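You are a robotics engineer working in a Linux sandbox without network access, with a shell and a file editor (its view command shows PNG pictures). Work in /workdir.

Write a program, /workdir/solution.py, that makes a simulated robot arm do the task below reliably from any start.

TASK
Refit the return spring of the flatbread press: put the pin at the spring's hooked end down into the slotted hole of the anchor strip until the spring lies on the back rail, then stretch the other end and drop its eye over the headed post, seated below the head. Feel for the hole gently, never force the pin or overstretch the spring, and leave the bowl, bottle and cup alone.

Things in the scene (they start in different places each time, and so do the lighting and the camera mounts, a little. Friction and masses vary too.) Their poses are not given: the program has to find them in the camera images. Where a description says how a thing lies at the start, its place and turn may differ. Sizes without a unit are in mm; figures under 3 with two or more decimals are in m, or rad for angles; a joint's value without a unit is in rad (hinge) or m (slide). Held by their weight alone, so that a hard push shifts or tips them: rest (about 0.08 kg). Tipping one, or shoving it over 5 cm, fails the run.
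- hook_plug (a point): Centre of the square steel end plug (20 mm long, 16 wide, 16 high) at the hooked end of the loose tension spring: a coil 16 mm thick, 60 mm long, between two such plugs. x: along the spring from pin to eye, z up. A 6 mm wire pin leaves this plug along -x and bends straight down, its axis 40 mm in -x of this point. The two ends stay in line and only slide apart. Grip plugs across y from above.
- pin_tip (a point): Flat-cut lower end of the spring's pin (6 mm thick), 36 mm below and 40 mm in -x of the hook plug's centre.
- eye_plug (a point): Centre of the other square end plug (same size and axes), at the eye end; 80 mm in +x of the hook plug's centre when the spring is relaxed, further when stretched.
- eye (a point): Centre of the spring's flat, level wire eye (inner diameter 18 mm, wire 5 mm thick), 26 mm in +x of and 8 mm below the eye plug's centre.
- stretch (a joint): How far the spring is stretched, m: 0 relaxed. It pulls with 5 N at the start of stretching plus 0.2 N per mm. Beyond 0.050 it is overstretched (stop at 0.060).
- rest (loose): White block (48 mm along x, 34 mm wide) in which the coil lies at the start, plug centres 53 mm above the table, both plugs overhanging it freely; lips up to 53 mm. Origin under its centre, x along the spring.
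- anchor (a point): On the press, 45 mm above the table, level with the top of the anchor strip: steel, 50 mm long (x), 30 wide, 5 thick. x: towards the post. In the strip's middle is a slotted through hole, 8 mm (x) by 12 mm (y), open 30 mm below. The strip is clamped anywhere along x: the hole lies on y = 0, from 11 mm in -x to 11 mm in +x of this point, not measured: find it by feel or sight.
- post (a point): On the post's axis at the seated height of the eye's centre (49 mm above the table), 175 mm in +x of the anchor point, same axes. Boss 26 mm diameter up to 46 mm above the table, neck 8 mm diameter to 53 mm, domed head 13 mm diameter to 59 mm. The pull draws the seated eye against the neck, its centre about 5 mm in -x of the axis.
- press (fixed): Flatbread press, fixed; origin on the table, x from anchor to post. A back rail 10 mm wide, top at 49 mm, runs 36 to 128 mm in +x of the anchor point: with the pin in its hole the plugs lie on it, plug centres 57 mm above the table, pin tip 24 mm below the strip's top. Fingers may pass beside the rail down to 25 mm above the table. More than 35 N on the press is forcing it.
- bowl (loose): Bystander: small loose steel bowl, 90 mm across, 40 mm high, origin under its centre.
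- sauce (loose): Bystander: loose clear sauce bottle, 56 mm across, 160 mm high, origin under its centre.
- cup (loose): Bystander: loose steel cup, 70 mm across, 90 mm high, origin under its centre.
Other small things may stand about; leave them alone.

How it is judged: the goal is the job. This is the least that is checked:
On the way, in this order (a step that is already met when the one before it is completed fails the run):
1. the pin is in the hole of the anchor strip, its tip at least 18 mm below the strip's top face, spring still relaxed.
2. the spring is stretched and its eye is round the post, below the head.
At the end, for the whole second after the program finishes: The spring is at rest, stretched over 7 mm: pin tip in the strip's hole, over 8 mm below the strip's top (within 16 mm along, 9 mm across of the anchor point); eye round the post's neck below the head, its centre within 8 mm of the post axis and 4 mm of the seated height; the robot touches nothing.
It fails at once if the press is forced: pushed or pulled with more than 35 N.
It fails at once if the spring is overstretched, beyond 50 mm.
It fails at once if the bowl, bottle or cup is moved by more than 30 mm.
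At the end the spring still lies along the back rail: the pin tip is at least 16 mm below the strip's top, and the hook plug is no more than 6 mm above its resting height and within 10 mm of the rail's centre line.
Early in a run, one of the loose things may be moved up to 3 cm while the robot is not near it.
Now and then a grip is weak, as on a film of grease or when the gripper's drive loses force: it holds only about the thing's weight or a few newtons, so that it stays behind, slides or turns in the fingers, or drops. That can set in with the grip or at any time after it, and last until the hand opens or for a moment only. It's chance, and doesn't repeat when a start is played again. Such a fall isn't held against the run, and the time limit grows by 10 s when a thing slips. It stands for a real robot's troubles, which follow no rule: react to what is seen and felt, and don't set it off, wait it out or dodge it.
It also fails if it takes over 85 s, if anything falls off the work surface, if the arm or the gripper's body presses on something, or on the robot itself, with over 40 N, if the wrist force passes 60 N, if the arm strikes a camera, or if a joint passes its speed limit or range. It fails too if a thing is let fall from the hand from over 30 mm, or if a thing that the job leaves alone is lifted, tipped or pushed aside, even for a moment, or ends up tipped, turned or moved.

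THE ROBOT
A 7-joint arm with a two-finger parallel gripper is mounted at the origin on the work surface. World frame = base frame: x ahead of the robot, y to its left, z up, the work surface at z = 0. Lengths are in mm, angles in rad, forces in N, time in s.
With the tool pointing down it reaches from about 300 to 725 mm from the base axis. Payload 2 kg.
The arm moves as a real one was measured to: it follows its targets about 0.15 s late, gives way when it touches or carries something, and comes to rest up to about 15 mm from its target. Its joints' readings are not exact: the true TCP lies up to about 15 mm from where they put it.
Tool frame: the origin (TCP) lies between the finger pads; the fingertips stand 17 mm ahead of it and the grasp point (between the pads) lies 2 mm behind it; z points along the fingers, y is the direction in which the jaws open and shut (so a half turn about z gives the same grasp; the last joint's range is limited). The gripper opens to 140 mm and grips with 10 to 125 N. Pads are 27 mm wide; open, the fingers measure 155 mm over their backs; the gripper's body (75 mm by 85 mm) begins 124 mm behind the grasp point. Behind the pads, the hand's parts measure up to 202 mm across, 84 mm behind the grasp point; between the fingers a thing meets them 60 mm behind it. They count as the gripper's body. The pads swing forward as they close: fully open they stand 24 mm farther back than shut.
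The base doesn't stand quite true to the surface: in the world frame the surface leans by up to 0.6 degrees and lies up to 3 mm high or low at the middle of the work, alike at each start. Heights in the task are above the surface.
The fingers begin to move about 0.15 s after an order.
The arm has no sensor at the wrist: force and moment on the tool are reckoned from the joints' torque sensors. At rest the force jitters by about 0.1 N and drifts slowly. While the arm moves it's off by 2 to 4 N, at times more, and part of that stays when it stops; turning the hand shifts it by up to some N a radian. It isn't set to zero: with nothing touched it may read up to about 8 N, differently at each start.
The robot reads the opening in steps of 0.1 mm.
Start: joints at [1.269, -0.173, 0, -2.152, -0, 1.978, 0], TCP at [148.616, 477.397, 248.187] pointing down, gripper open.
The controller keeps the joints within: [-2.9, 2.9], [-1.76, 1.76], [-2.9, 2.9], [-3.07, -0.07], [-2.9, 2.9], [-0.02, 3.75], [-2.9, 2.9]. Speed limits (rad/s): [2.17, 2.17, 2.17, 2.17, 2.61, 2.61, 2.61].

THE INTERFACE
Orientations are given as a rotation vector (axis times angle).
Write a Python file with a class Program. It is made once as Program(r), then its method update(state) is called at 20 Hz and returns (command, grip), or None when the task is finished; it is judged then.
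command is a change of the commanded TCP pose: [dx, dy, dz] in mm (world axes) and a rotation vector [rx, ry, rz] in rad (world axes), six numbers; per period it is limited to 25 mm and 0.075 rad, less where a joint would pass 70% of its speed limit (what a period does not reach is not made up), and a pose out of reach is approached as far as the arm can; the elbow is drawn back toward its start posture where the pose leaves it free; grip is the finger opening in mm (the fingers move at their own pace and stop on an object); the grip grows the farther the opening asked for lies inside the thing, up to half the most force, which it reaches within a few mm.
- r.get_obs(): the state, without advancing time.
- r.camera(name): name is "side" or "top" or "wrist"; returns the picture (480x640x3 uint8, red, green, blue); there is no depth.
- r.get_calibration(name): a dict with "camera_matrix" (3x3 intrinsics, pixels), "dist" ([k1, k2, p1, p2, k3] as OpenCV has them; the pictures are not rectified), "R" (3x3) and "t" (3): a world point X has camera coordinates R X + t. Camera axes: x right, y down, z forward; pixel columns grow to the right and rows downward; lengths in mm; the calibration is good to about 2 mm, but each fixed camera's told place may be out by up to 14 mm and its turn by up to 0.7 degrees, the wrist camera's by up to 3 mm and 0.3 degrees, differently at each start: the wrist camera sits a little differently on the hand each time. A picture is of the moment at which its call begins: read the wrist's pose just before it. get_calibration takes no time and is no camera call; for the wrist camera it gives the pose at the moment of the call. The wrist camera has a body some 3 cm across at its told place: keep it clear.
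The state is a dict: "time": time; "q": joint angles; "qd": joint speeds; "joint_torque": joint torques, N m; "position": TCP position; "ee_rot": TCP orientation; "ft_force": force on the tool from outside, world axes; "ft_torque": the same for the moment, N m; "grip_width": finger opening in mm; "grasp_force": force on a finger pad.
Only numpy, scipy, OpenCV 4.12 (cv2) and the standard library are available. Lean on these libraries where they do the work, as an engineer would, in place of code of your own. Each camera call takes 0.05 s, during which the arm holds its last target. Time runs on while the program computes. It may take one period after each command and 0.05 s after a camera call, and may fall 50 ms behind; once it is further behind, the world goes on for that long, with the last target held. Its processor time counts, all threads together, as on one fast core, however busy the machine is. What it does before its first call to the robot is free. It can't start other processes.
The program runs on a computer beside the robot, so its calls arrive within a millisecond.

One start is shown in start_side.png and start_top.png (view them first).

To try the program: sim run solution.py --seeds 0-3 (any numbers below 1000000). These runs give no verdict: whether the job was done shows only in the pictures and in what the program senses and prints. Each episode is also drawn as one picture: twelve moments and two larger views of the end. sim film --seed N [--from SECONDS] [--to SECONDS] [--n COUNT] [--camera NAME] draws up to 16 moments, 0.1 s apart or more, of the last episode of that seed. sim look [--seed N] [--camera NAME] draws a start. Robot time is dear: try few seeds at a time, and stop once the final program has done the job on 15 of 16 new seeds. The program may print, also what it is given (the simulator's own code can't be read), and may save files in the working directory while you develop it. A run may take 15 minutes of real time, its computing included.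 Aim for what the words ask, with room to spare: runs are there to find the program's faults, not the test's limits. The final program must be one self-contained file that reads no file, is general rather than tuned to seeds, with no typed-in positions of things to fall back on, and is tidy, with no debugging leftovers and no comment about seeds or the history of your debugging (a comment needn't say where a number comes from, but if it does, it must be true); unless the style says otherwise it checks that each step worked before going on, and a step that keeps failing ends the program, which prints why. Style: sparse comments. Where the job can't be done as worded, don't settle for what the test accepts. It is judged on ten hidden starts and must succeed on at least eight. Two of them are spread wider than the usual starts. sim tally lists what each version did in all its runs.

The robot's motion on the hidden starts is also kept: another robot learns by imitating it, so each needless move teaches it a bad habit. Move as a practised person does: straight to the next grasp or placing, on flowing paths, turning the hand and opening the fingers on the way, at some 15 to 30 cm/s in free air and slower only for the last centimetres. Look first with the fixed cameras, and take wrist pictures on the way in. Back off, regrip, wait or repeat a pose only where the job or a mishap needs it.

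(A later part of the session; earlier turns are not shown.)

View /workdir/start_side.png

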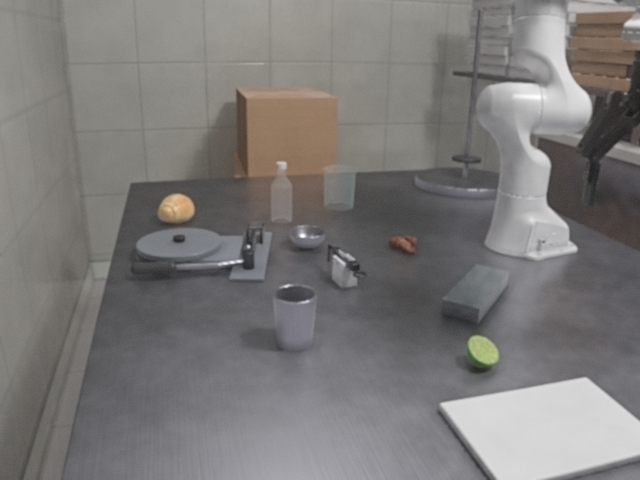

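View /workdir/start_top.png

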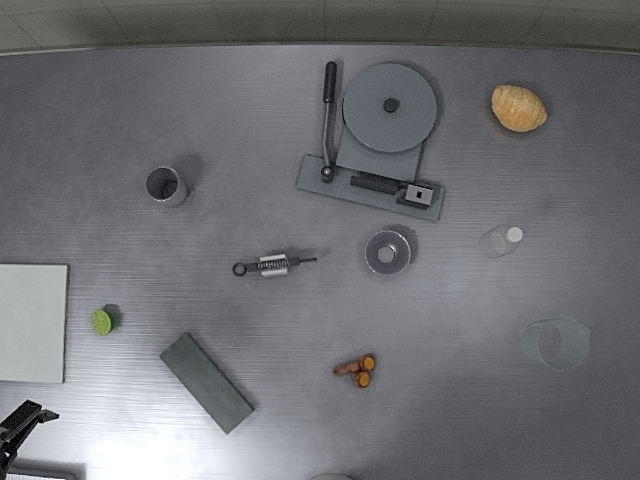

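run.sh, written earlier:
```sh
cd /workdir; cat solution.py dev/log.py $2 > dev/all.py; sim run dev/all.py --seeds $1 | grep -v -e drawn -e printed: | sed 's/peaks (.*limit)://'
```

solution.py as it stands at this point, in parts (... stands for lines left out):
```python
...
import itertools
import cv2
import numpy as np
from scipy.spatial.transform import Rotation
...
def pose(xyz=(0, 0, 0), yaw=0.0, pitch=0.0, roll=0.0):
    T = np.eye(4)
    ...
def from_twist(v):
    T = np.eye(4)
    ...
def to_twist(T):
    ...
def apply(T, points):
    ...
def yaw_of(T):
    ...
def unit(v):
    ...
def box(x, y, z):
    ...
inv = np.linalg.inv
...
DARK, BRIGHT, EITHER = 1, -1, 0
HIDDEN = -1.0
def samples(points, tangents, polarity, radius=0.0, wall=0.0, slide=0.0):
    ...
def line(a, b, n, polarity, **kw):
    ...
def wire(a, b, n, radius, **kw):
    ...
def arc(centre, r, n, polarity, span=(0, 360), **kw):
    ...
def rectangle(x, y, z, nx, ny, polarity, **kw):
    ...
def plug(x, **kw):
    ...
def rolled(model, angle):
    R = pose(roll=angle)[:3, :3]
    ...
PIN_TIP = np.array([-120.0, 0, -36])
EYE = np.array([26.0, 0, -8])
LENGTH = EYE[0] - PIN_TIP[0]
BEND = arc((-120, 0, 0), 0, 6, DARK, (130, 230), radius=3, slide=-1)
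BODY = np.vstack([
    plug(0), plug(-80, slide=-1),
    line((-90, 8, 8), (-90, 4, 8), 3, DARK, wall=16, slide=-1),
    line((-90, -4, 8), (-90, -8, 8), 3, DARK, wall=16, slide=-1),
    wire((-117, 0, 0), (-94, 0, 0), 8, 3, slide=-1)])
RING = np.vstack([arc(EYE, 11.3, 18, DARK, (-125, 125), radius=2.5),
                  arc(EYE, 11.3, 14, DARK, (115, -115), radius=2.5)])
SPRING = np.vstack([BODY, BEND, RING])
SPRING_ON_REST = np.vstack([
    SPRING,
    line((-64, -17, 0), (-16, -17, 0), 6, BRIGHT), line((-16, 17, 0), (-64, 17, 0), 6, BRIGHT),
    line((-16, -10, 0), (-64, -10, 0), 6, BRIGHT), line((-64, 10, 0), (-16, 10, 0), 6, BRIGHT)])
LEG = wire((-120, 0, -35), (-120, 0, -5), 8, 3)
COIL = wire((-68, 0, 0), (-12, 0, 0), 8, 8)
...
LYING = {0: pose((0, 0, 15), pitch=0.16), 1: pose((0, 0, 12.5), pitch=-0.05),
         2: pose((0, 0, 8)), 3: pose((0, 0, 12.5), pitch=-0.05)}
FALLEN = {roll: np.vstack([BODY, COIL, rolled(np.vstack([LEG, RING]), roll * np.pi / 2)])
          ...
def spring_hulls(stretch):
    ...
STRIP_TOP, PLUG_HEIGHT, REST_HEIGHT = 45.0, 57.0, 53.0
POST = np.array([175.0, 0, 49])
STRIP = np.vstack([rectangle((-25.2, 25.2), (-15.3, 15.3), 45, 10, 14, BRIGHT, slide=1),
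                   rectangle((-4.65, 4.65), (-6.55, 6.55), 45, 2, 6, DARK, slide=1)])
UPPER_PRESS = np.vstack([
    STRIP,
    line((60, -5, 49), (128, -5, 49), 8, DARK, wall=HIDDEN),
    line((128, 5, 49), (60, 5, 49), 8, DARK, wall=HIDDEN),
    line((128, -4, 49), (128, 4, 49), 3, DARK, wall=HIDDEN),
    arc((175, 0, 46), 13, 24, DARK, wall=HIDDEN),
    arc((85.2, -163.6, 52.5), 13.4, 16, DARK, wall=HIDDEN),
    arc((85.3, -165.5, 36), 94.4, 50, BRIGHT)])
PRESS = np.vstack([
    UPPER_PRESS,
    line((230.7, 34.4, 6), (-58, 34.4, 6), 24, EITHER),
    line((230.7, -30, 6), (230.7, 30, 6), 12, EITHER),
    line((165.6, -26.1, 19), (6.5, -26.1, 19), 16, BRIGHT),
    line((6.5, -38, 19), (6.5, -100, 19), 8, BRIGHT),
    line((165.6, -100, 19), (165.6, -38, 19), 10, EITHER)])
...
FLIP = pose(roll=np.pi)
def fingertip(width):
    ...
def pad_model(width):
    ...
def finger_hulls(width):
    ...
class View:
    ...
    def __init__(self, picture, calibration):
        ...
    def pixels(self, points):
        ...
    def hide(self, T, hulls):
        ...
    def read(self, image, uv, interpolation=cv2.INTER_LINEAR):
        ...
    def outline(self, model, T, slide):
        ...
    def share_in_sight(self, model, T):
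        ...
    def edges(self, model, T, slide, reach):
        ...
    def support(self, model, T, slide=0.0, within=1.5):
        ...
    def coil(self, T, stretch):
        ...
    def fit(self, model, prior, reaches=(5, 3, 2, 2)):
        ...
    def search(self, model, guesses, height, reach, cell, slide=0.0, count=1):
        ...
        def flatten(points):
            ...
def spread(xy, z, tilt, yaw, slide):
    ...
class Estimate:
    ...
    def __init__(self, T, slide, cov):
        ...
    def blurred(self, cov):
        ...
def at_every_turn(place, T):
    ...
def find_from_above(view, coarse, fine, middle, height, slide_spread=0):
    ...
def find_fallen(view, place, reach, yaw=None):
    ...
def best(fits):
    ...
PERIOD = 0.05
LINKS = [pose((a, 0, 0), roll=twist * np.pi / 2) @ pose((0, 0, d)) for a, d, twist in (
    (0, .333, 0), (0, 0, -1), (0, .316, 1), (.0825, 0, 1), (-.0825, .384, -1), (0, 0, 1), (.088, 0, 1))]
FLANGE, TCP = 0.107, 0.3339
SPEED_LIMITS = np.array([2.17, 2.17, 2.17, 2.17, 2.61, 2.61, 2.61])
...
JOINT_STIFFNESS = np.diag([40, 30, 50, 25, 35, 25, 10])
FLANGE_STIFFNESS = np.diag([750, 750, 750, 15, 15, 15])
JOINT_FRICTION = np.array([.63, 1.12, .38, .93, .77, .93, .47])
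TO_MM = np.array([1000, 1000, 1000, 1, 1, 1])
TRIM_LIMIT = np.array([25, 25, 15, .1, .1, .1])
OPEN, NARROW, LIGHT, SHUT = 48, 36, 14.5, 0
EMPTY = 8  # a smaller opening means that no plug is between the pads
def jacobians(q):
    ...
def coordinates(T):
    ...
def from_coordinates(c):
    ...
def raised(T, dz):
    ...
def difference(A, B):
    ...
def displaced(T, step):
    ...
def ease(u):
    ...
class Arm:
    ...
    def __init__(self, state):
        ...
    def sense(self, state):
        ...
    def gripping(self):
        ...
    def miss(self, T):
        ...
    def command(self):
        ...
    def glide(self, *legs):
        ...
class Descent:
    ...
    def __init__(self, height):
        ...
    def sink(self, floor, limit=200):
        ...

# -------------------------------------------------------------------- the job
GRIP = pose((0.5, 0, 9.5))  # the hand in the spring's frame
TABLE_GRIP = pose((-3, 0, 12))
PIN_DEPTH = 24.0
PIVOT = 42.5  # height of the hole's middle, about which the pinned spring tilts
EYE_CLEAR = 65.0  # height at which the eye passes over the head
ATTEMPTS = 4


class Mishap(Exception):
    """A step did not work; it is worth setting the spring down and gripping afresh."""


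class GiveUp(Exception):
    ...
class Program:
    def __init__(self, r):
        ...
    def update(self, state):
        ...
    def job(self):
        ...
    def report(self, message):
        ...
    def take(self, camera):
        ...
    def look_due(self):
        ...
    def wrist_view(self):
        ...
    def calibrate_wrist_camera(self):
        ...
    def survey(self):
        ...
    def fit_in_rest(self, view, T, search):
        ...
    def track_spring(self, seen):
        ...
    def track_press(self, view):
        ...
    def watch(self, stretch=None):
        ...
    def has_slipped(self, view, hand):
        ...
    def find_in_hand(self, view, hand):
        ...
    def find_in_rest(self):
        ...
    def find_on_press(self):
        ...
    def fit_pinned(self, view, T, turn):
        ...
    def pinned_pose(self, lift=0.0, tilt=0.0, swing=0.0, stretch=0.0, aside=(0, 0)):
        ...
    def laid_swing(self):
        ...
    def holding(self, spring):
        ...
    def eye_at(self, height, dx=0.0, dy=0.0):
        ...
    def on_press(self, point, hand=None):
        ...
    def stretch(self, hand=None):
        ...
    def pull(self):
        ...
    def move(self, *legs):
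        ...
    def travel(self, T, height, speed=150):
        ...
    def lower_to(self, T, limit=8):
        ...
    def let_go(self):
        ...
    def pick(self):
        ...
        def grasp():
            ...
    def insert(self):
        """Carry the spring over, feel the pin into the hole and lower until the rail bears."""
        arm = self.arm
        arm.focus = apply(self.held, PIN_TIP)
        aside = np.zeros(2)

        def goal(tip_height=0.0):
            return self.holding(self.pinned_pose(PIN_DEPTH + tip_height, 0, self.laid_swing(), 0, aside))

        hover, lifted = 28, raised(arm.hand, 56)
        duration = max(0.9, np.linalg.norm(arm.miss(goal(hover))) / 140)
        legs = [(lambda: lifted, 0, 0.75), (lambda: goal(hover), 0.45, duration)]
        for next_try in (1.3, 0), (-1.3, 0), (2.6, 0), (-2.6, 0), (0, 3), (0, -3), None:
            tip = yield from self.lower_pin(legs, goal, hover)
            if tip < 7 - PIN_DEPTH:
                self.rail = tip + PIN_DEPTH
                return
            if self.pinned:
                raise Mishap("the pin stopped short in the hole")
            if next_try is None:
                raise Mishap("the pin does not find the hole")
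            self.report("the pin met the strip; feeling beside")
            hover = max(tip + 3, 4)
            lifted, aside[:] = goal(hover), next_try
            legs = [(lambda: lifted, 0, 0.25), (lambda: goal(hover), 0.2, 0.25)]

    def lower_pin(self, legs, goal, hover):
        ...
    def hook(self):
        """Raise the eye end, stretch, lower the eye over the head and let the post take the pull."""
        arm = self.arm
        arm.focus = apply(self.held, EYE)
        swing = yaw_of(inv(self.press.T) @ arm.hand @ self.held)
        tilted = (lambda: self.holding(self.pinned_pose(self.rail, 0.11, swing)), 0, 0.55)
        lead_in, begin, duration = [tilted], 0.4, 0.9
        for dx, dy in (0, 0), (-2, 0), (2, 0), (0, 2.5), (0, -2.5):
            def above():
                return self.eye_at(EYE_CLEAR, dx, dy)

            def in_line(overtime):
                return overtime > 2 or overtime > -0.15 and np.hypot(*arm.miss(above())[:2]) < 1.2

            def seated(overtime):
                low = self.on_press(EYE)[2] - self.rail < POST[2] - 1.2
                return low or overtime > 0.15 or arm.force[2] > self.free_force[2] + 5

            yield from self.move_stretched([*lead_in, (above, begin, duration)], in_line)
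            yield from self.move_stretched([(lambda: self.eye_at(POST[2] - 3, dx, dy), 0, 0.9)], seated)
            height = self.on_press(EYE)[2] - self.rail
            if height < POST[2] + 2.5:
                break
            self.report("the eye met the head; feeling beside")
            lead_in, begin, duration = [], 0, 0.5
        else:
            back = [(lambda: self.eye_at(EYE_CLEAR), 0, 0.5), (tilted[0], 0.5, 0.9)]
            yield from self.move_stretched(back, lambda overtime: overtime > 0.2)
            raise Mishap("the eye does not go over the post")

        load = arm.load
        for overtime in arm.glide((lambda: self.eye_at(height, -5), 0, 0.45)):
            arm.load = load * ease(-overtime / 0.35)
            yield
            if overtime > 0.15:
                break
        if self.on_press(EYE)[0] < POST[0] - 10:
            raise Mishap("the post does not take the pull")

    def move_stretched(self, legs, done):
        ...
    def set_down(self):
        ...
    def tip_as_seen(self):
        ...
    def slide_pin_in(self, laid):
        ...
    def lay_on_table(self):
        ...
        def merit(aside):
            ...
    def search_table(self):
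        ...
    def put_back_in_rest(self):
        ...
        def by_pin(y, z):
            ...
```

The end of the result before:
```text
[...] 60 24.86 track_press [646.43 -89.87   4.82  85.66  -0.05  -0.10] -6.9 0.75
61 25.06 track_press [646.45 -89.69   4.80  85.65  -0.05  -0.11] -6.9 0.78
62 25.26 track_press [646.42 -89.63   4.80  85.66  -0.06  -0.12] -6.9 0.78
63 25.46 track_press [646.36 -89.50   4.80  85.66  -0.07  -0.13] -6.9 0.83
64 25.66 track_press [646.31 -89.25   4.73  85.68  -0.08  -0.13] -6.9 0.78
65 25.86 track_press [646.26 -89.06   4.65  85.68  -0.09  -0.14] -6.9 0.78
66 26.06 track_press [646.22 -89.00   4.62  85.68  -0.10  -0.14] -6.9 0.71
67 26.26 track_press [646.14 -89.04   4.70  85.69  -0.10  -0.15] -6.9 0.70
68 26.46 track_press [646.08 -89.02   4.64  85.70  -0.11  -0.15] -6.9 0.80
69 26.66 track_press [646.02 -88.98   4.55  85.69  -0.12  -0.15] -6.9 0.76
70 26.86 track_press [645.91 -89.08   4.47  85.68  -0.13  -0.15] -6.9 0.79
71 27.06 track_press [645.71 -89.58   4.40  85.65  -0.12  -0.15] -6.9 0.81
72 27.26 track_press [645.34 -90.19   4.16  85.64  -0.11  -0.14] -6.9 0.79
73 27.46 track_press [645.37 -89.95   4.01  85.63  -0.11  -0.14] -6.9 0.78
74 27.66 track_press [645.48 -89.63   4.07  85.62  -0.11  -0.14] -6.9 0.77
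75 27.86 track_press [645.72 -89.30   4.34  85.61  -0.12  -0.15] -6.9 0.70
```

```bash
cd /workdir && cat > /tmp/b.py <<'E'
import sys,pickle,glob;sys.path.insert(0,'/workdir')
from solution import *
np.set_printoptions(suppress=True,precision=1,linewidth=220,floatmode='fixed')
for f in sorted(glob.glob('data/r*.pkl')):
    try: L,N,P=pickle.load(open(f,'rb'))
    except Exception as e: continue
    rows=[];hk=[]
    for l in L:
        if l.get('held') is None or l['press'] is None: continue
        S=inv(l['press'][0])@l['hand']@l['held'];F=l['F']@l['press'][0][:3,:3]
        if l['phase'].startswith('insert'):
            p=apply(S,PIN_TIP)-[l['press'][1],0,45]
            if abs(p[0])<5 and abs(p[1])<5 and -19<p[2]<4: rows.append([*p,*F])
        if l['phase'].startswith('hook'):
            hk.append([apply(S,(-120,0,-14.5))[0]-l['press'][1],F[0]])
    if not rows: continue
    r=np.array(rows);e=r[(r[:,2]<1)&(r[:,2]>-2.5)];d=r[r[:,2]<-2.5]
    hk=np.array(hk)
    print(f,'entry',e[:,0],'Fz',e[:,5].max()-r[0,5] if len(e) else None,'in %.1f..%.1f'%(d[:,0].min(),d[:,0].max()) if len(d) else '')
    if len(hk): print('    ',' '.join('%.1f:%.0f'%tuple(h) for h in hk[4:18]))
E
python3 /tmp/b.py
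```

```text
data/r16507.pkl entry [ 0.4  0.5 -0.7] Fz 3.8039980275633574 in -0.9..-0.5
data/r16680.pkl entry [ 0.3  0.0 -0.6 -0.7 -0.8 -0.7 -0.7 -0.6 -0.6 -1.2 -1.2  0.9  0.7  0.9  1.2] Fz 2.7247634889934425 in -0.6..1.4
     1.6:0 1.6:2 1.5:2 0.9:0 -0.7:4 -0.8:3 -0.9:2 -0.2:1 -0.2:1 0.4:-1 3.4:-5 5.4:-5 7.5:-7 12.0:-7
data/r18092.pkl entry [2.5 2.3 1.4] Fz 1.9903129943086253 in 1.2..1.7
     2.0:2 2.0:3 1.9:2 1.9:4 1.5:3 0.5:1 -0.0:2 0.1:2 0.1:2 1.8:-0 2.8:-4 3.3:-4 6.9:-6 10.1:-6
data/r1863.pkl entry [0.7 0.7 0.6 0.6 0.9] Fz -0.12585686682044545 in 1.2..1.7
data/r21483.pkl entry [-0.1 -0.1 -0.1  0.0  0.1 -0.0] Fz -0.7714107341411228 in -0.1..0.0
     1.6:-2 1.6:-0 1.5:0 0.6:-1 -0.5:-1 -0.7:0 -0.9:-1 -0.4:-2 -0.3:-2 0.7:-3 2.9:-7 4.5:-6 6.5:-7 11.6:-10
data/r2588.pkl entry [-0.1  0.0  0.0 -0.1] Fz 0.48888250628094804 in -0.1..0.2
     -0.1:4 -0.2:4 -0.4:4 -0.2:3 -0.4:5 -0.6:5 -0.2:4 -0.3:3 -0.4:3 0.8:2 2.2:-1 2.4:-1 3.2:-4 5.0:-4
data/r30096.pkl entry [ 1.3  0.4 -0.4 -0.3] Fz 0.4596522155442022 in -0.4..0.4
data/r31206.pkl entry [0.2 0.2 0.3 0.2 0.2] Fz 2.189466767924336 in -0.1..0.2
     0.2:2 0.2:2 -0.6:2 -0.9:1 -1.1:2 -1.3:2 -0.7:0 -0.9:0 -0.8:-1 1.3:-2 2.6:-5 3.2:-6 6.3:-7 9.2:-7
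data/r40030.pkl entry [-0.0 -0.1 -0.0 -0.1] Fz 0.3488679913499655 in -0.3..0.0
     1.2:0 1.1:2 0.5:1 -0.9:1 -0.7:1 -0.9:2 -1.1:1 -0.6:0 -0.6:-1 0.3:-2 3.4:-6 5.9:-7 8.3:-8 12.9:-9
data/r44069.pkl entry [0.4 0.3 0.3 0.2] Fz -0.058850863981325 in 0.1..0.4
     1.0:1 0.8:2 0.4:1 -0.7:3 -0.5:2 -0.8:2 -1.0:2 -0.3:0 -0.2:-0 0.4:0 3.1:-4 4.5:-5 6.3:-6 10.2:-7
data/r50517.pkl entry [ 0.1  0.1  0.1  0.1 -0.0] Fz 0.9066165187430935 in -0.4..0.1
     0.7:3 0.7:5 0.4:5 -0.8:5 -0.8:5 -0.9:4 -1.1:3 -0.7:3 -0.8:3 0.1:3 4.2:-2 7.1:-4 9.7:-5 14.3:-6
data/r66958.pkl entry [-0.2 -0.2 -0.1  0.1  0.2  0.2] Fz 0.47971145291974737 in -0.4..0.0
     0.1:4 0.0:5 -0.1:5 -0.1:5 -0.5:6 -0.7:4 -0.0:4 -0.0:3 -0.0:4 1.5:2 3.4:-1 4.5:-1 7.9:-4 10.8:-4
data/r8037.pkl entry [-0.1 -0.0  0.0  0.1] Fz 0.047800754713945626 in -0.2..0.1
     0.1:1 0.1:1 -0.0:1 -0.6:2 -0.4:1 -0.6:0 -0.7:0 0.0:-2 0.1:-1 0.4:-2 2.7:-6 3.7:-7 5.0:-7 8.3:-8
```

```bash
cd /workdir && python3 - <<'E'
s=open('solution.py').read()
def rep(a,b):
    global s
    assert s.count(a)==1,a
    s=s.replace(a,b)
rep("        aside = np.zeros(2)\n","        aside = np.array(PIN_TRIES[0], float)\n")
rep("for next_try in (1.3, 0), (-1.3, 0), (2.6, 0), (-2.6, 0), (0, 3), (0, -3), None:","for next_try in *PIN_TRIES[1:], None:")
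rep("for dx, dy in (0, 0), (-2, 0), (2, 0), (0, 2.5), (0, -2.5):","for dx, dy in EYE_TRIES:")
rep("ATTEMPTS = 4\n","""PIN_TRIES = (0.5, 0), (1.8, 0), (-0.8, 0), (3.1, 0), (-2.1, 0), (0.5, 3), (0.5, -3)
EYE_TRIES = (0, 0), (-3, 0), (3, 0), (0, 3), (0, -3)
ATTEMPTS = 4
""")
open('solution.py','w').write(s)
E
cat > dev/fF.py <<'E'

def FAULT(s,st,ph,out):   # drops in mid-carry
    m=s.mem
    if ph.startswith('insert') and np.linalg.norm(s.arm.miss(s.holding(s.rest))[:2])>25: m.setdefault('t',st['time'])
    if 't' in m and st['time']<m['t']+.3: return out[0],17
    return out
E
sh dev/run.sh 18-19 dev/fF.py; sim tally | tail -2; sim film --seed 18 --from 5 --to 30 --n 16 --camera wrist;sim film --seed 19 --from 5 --to 30 --n 16 --camera wrist
```

```text
seed 18: stopped at 29.07 s: the force at the wrist passed 60 N (29.07 s, 0.38 s of it while the program computed)
   {'wrist_N': 60.11, 'joint_speed': 0.39}
    7.0 s: the spring has left the fingers
    8.1 s: the spring lies on the table
    26.1 s: the hand does not get to the spring
    26.9 s: the spring lies on the table
seed 19: ran (25.7 s, 0.6 s of it while the program computed)
   {'wrist_N': 31.83, 'joint_speed': 0.32}
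    6.2 s: the spring has left the fingers
    7.3 s: the spring lies on the table
    12.2 s: the hand does not get to the spring
    13.0 s: the spring lies on the table
    17.8 s: the hand does not get to the spring
    18.6 s: the spring lies on the table
    23.5 s: the hand does not get to the spring
    24.3 s: the spring lies on the table
    Stopped: the spring is not fitted after 4 attempts
    log 20520 h -3.5 rail 0.0 held None entry None gmin 62.609271509572864
2 run
version 21, dev/all.py: 2 runs, on seeds 18-19; peak wrist force 60 N, highest fall 79 mm, largest shift of a thing to be left alone 5 mm
The program as it stands hasn't run.
picture: /workdir/pics/part_13_18.png
picture: /workdir/pics/part_14_19.png
```

View /workdir/pics/part_13_18.png

View /workdir/pics/part_14_19.png

```bash
cd /workdir && python3 dev/show.py 20520 l 7 12.5 | cut -c1-200 | awk 'NR%4==0'; python3 dev/show.py 20520 n 7 10 | awk '$NF>0.45'
```

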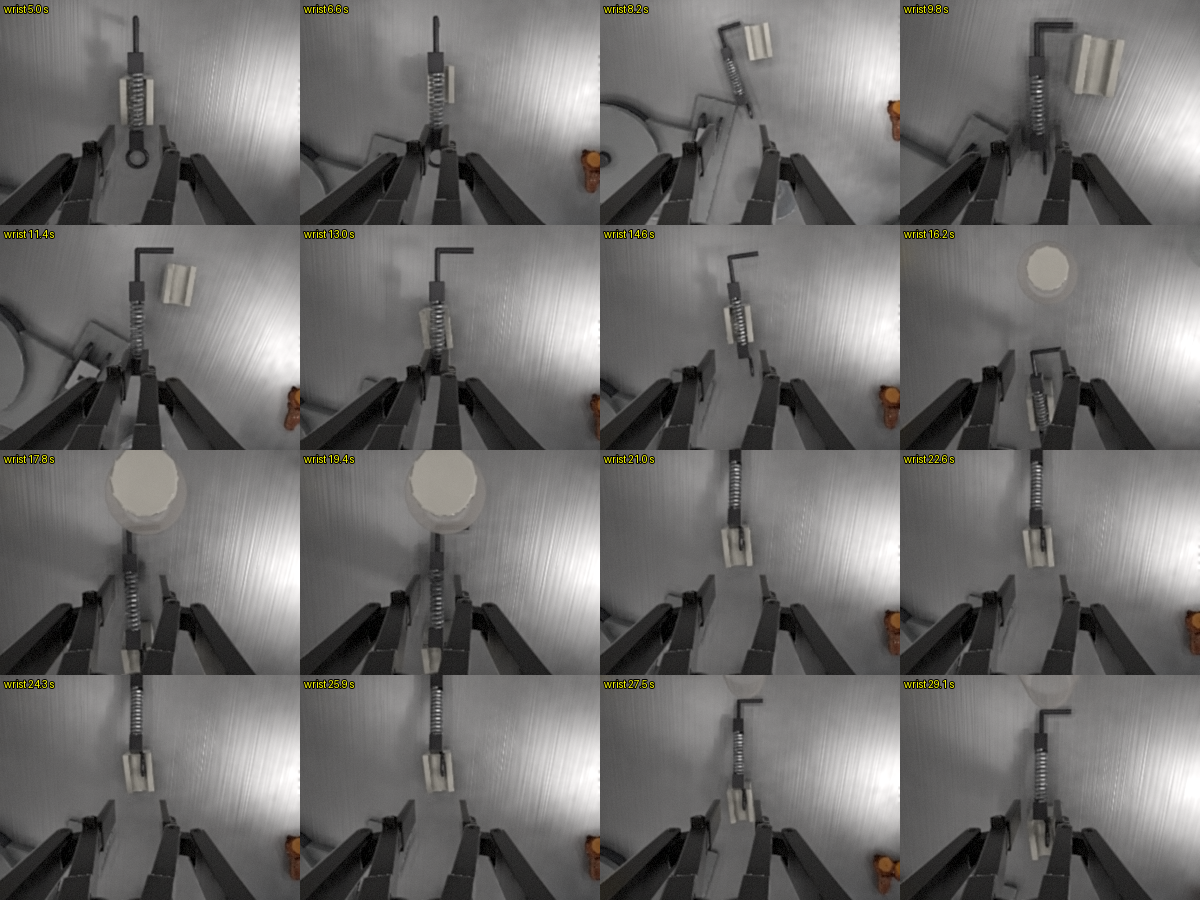

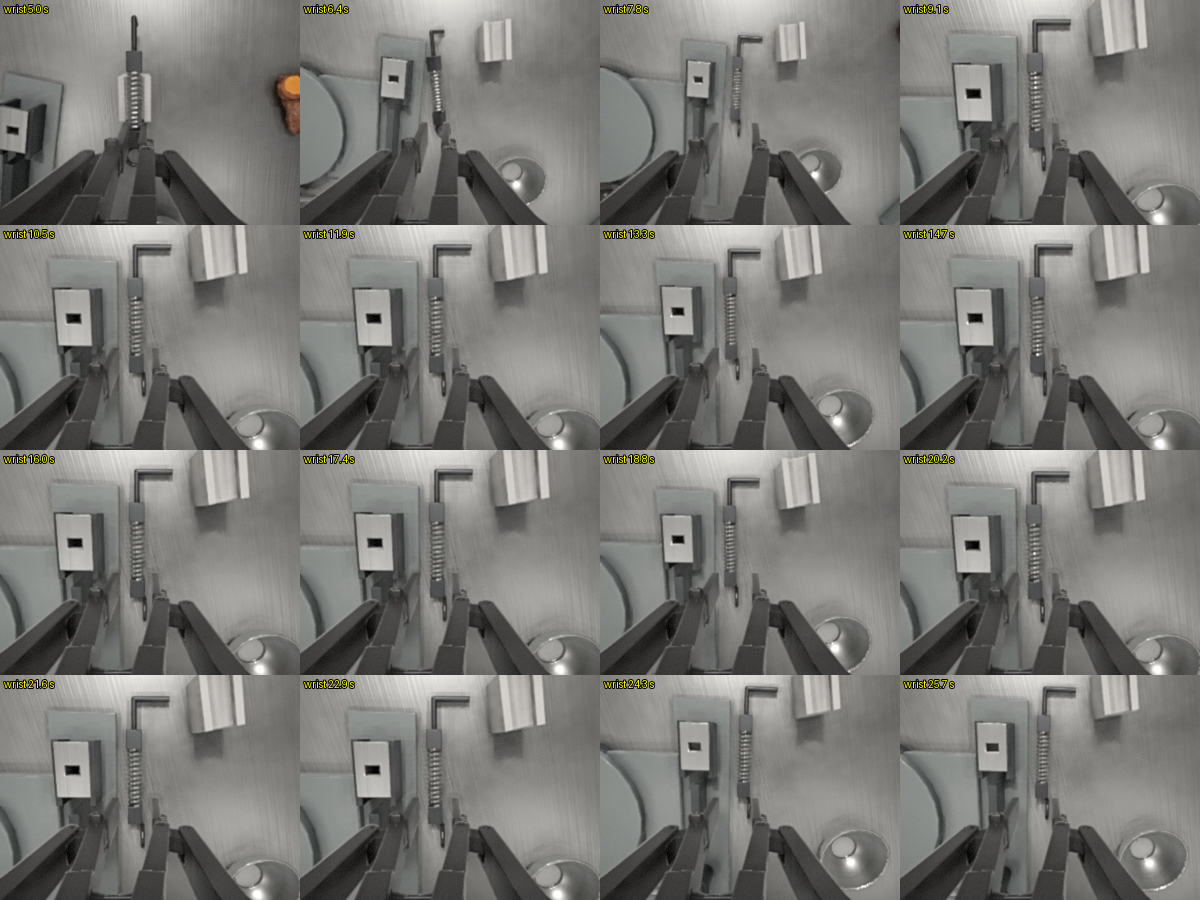

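```text
7.27 put_back_in_ e [-1.4 -1.3 -4.5 -0.0  0.3  0.0] b [-0.1 -0.6  2.2 -0.2  0.0 -0.3] F [-2.5  0.4  2.8] My0.14 w48.0 g0 
7.67 put_back_in_ e [ 0.4 -1.0 -1.5 -0.0  0.0 -0.1] b [ 0.0 -1.7 -0.5 -0.2  0.1 -0.3] F [-2.9  1.2  4.4] My0.20 w36.0 g0 
7.92 put_back_in_ e [ 0.3 -1.7 -1.9 -0.0 -0.0 -0.6] b [ 0.2 -2.2 -0.8 -0.2  0.0 -0.4] F [-2.6  1.5  1.9] My0.14 w36.0 g0 
8.18 put_back_in_ e [ 0.4 -0.1  4.5 -0.3 -0.1 -0.4] b [ 0.5 -2.4 -0.2 -0.2  0.0 -0.4] F [-2.9 -0.2  1.6] My0.23 w36.0 g0 
8.47 put_back_in_ e [ 0.6  0.5  1.1 -0.1 -0.0 -0.1] b [ 0.5 -2.1  0.7 -0.3  0.0 -0.4] F [-2.7 -0.7  2.8] My0.17 w36.0 g0 
8.72 put_back_in_ e [-0.6 -0.1  0.5 -0.0  0.0 -0.1] b [ 0.4 -2.1  0.9 -0.3  0.0 -0.5] F [-1.6  1.2  1.4] My0.14 w36.0 g0 
8.93 put_back_in_ e [ 0.3  0.3 -4.1 -0.0  0.0 -0.0] b [ 0.4 -2.0  0.3 -0.3  0.0 -0.5] F [-1.5  4.2 10.6] My0.44 w36.0 g4 
9.12 put_back_in_ e [ 0.5  0.4 -5.9 -0.0  0.0  0.2] b [ 0.7 -1.8 -3.2 -0.3  0.0 -0.4] F [-2.9  4.7 15.2] My0.60 w36.0 g6 
9.32 put_back_in_ e [ 0.5  0.4 -5.7  0.0 -0.1  0.2] b [ 1.0 -1.6 -6.7 -0.3  0.0 -0.4] F [-3.8  6.0 18.9] My0.76 w36.0 g8 
9.53 put_back_in_ e [ 0.5  0.4 -5.6  0.0 -0.1  0.2] b [  1.4  -1.3 -10.1  -0.3   0.0  -0.3] F [-3.9  7.0 23.2] My0.85 w36.0 g11 
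9.72 put_back_in_ e [ 0.5  0.4 -5.5  0.0 -0.1  0.1] b [  1.7  -1.1 -13.4  -0.3  -0.0  -0.3] F [-4.0  8.0 27.5] My1.04 w36.0 g13 
9.93 put_back_in_ e [ 0.5  0.4 -5.4  0.0 -0.1  0.1] b [  2.0  -0.9 -15.0  -0.3  -0.0  -0.3] F [-4.7  8.1 30.5] My1.14 w36.0 g14 
10.12 put_back_in_ e [ 0.5  0.3 -5.4  0.1 -0.0  0.1] b [  2.3  -0.7 -15.0  -0.3  -0.0  -0.2] F [-4.2  6.6 28.7] My1.11 w36.0 g13 
10.32 put_back_in_ e [ 0.5  0.2 -5.4  0.1 -0.0  0.1] b [  2.5  -0.6 -15.0  -0.2  -0.1  -0.2] F [-5.0  5.9 27.4] My1.12 w36.0 g13 
10.53 put_back_in_ e [ 0.5  0.2 -5.4  0.1 -0.0  0.1] b [  2.8  -0.4 -15.0  -0.2  -0.1  -0.2] F [-5.0  5.8 27.5] My1.19 w36.0 g13 
10.72 put_back_in_ e [ 0.4  0.2 -5.4  0.1 -0.0  0.0] b [  3.1  -0.3 -15.0  -0.2  -0.1  -0.2] F [-5.1  5.5 27.5] My1.22 w36.0 g13 
10.93 put_back_in_ e [ 0.4  0.2 -5.4  0.1 -0.0  0.0] b [  3.3  -0.2 -15.0  -0.1  -0.1  -0.1] F [-5.2  6.2 27.6] My1.30 w36.0 g13 
11.12 put_back_in_ e [ 0.4  0.3 -5.4  0.1 -0.1  0.0] b [  3.6  -0.1 -15.0  -0.1  -0.1  -0.1] F [-5.5  6.4 28.0] My1.38 w36.0 g13 
11.32 put_back_in_ e [ 0.4  0.3 -5.4  0.1 -0.1  0.0] b [  3.8   0.1 -15.0  -0.0  -0.1  -0.1] F [-5.7  6.5 28.2] My1.43 w36.0 g13 
11.53 put_back_in_ e [ 0.4  0.3 -5.4  0.1 -0.1  0.0] b [  4.1   0.2 -15.0  -0.0  -0.1  -0.1] F [-5.7  6.6 28.1] My1.45 w36.0 g13 
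11.72 put_back_in_ e [ 0.4  0.3 -5.4  0.1 -0.1  0.0] b [  4.3   0.4 -15.0   0.0  -0.2  -0.1] F [-5.9  6.4 28.1] My1.51 w36.0 g13 
11.93 put_back_in_ e [ 0.4  0.3 -5.4  0.1 -0.0  0.0] b [  4.5   0.5 -15.0   0.1  -0.2  -0.1] F [-6.0  6.3 28.2] My1.58 w36.0 g13 
12.12 put_back_in_ e [ 0.4  0.3 -5.4  0.1 -0.0  0.0] b [  4.7   0.7 -15.0   0.1  -0.2  -0.1] F [-6.0  6.4 28.5] My1.61 w36.0 g13 
12.32 let_go/move e [ 0.3  0.2 -5.4  0.1 -0.0  0.0] b [  4.9   0.8 -15.0   0.1  -0.2  -0.1] F [-6.1  5.9 28.0] My1.64 w36.0 g13 
18 7.22 find_fallen [ 588.92   11.75   10.69   75.58    7.76    0.36] 0.0 0.56
18 7.22 find_fallen [589.62  13.07  11.42  76.00  -3.22  -0.74] 0.0 0.75
18 7.22 find_fallen [589.60  13.02  11.31  76.02  -3.28  -0.59] 0.0 0.75
18 7.22 find_fallen [588.78  10.75  12.63  75.89  -0.15  -0.74] -0.0 0.59
19 7.42 find_fallen [ 588.86   11.83   12.70   75.75    7.21    0.09] 0.0 0.54
19 7.42 find_fallen [589.81  12.52  10.27  76.07  -3.98  -0.62] 0.0 0.76
19 7.42 find_fallen [588.96  11.12  14.77  75.98  -0.39  -0.49] 0.0 0.56
19 7.42 find_fallen [588.74  11.21  12.05  76.41  -3.17   0.08] 0.0 0.48
20 7.62 find_fallen [ 589.22   12.50   11.42   75.54    8.28    0.27] 0.0 0.56
20 7.62 find_fallen [589.84  13.16  11.18  75.99  -3.47  -0.79] 0.0 0.75
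20 7.62 find_fallen [589.01  11.53  13.15  75.96  -0.33  -0.61] 0.0 0.54
20 7.62 find_fallen [589.21  12.14  12.72  76.13  -2.78   0.09] 0.0 0.47
21 7.83 find_fallen [588.77  12.86  11.80  75.62   6.99  -0.36] 0.0 0.59
21 7.83 find_fallen [589.36  13.12   9.68  76.02  -4.81  -0.67] 0.0 0.79
21 7.83 find_fallen [588.74  11.99  11.68  75.86  -0.07  -0.73] -0.0 0.59
21 7.83 find_fallen [588.62  12.32  12.64  76.14  -2.83   0.44] 0.0 0.51
22 8.03 find_fallen [587.62  13.85   9.70  76.04   7.03  -0.74] 0.0 0.51
22 8.03 find_fallen [588.39  13.98   8.41  76.19  -5.30  -0.65] 0.0 0.77
22 8.03 find_fallen [587.71  13.36  11.68  76.16  -0.19  -0.42] 0.0 0.55
23 8.22 find_fallen [587.66  16.61  13.72  75.72   8.41  -0.57] 0.0 0.51
23 8.22 find_fallen [587.80  16.60  11.91  76.28  -3.47  -0.19] 0.0 0.81
23 8.22 find_fallen [587.40  14.42   8.48  76.09   0.18  -0.12] -0.0 0.55
23 8.22 find_fallen [587.26  14.75  11.05  76.31  -2.66   0.57] -0.0 0.52
24 8.43 find_fallen [586.93  16.42  13.58  75.86   6.77  -0.11] 0.0 0.55
24 8.43 find_fallen [587.24  16.43  11.27  76.38  -4.56  -0.52] 0.0 0.82
24 8.43 find_fallen [587.01  15.55   9.42  76.21  -0.25   0.01] -0.0 0.51
24 8.43 find_fallen [586.82  15.81  11.48  76.45  -2.95   0.65] -0.0 0.47
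25 8.62 find_fallen [587.66  20.88  12.04  75.93   7.26  -1.76] 0.0 0.48
25 8.62 find_fallen [587.20  17.39  11.87  76.41  -3.82  -0.88] 0.0 0.79
25 8.62 find_fallen [586.81  16.23  11.00  76.30  -0.74  -0.16] 0.0 0.51
25 8.62 find_fallen [586.84  16.31  12.52  76.39  -3.09  -0.28] 0.0 0.46
```

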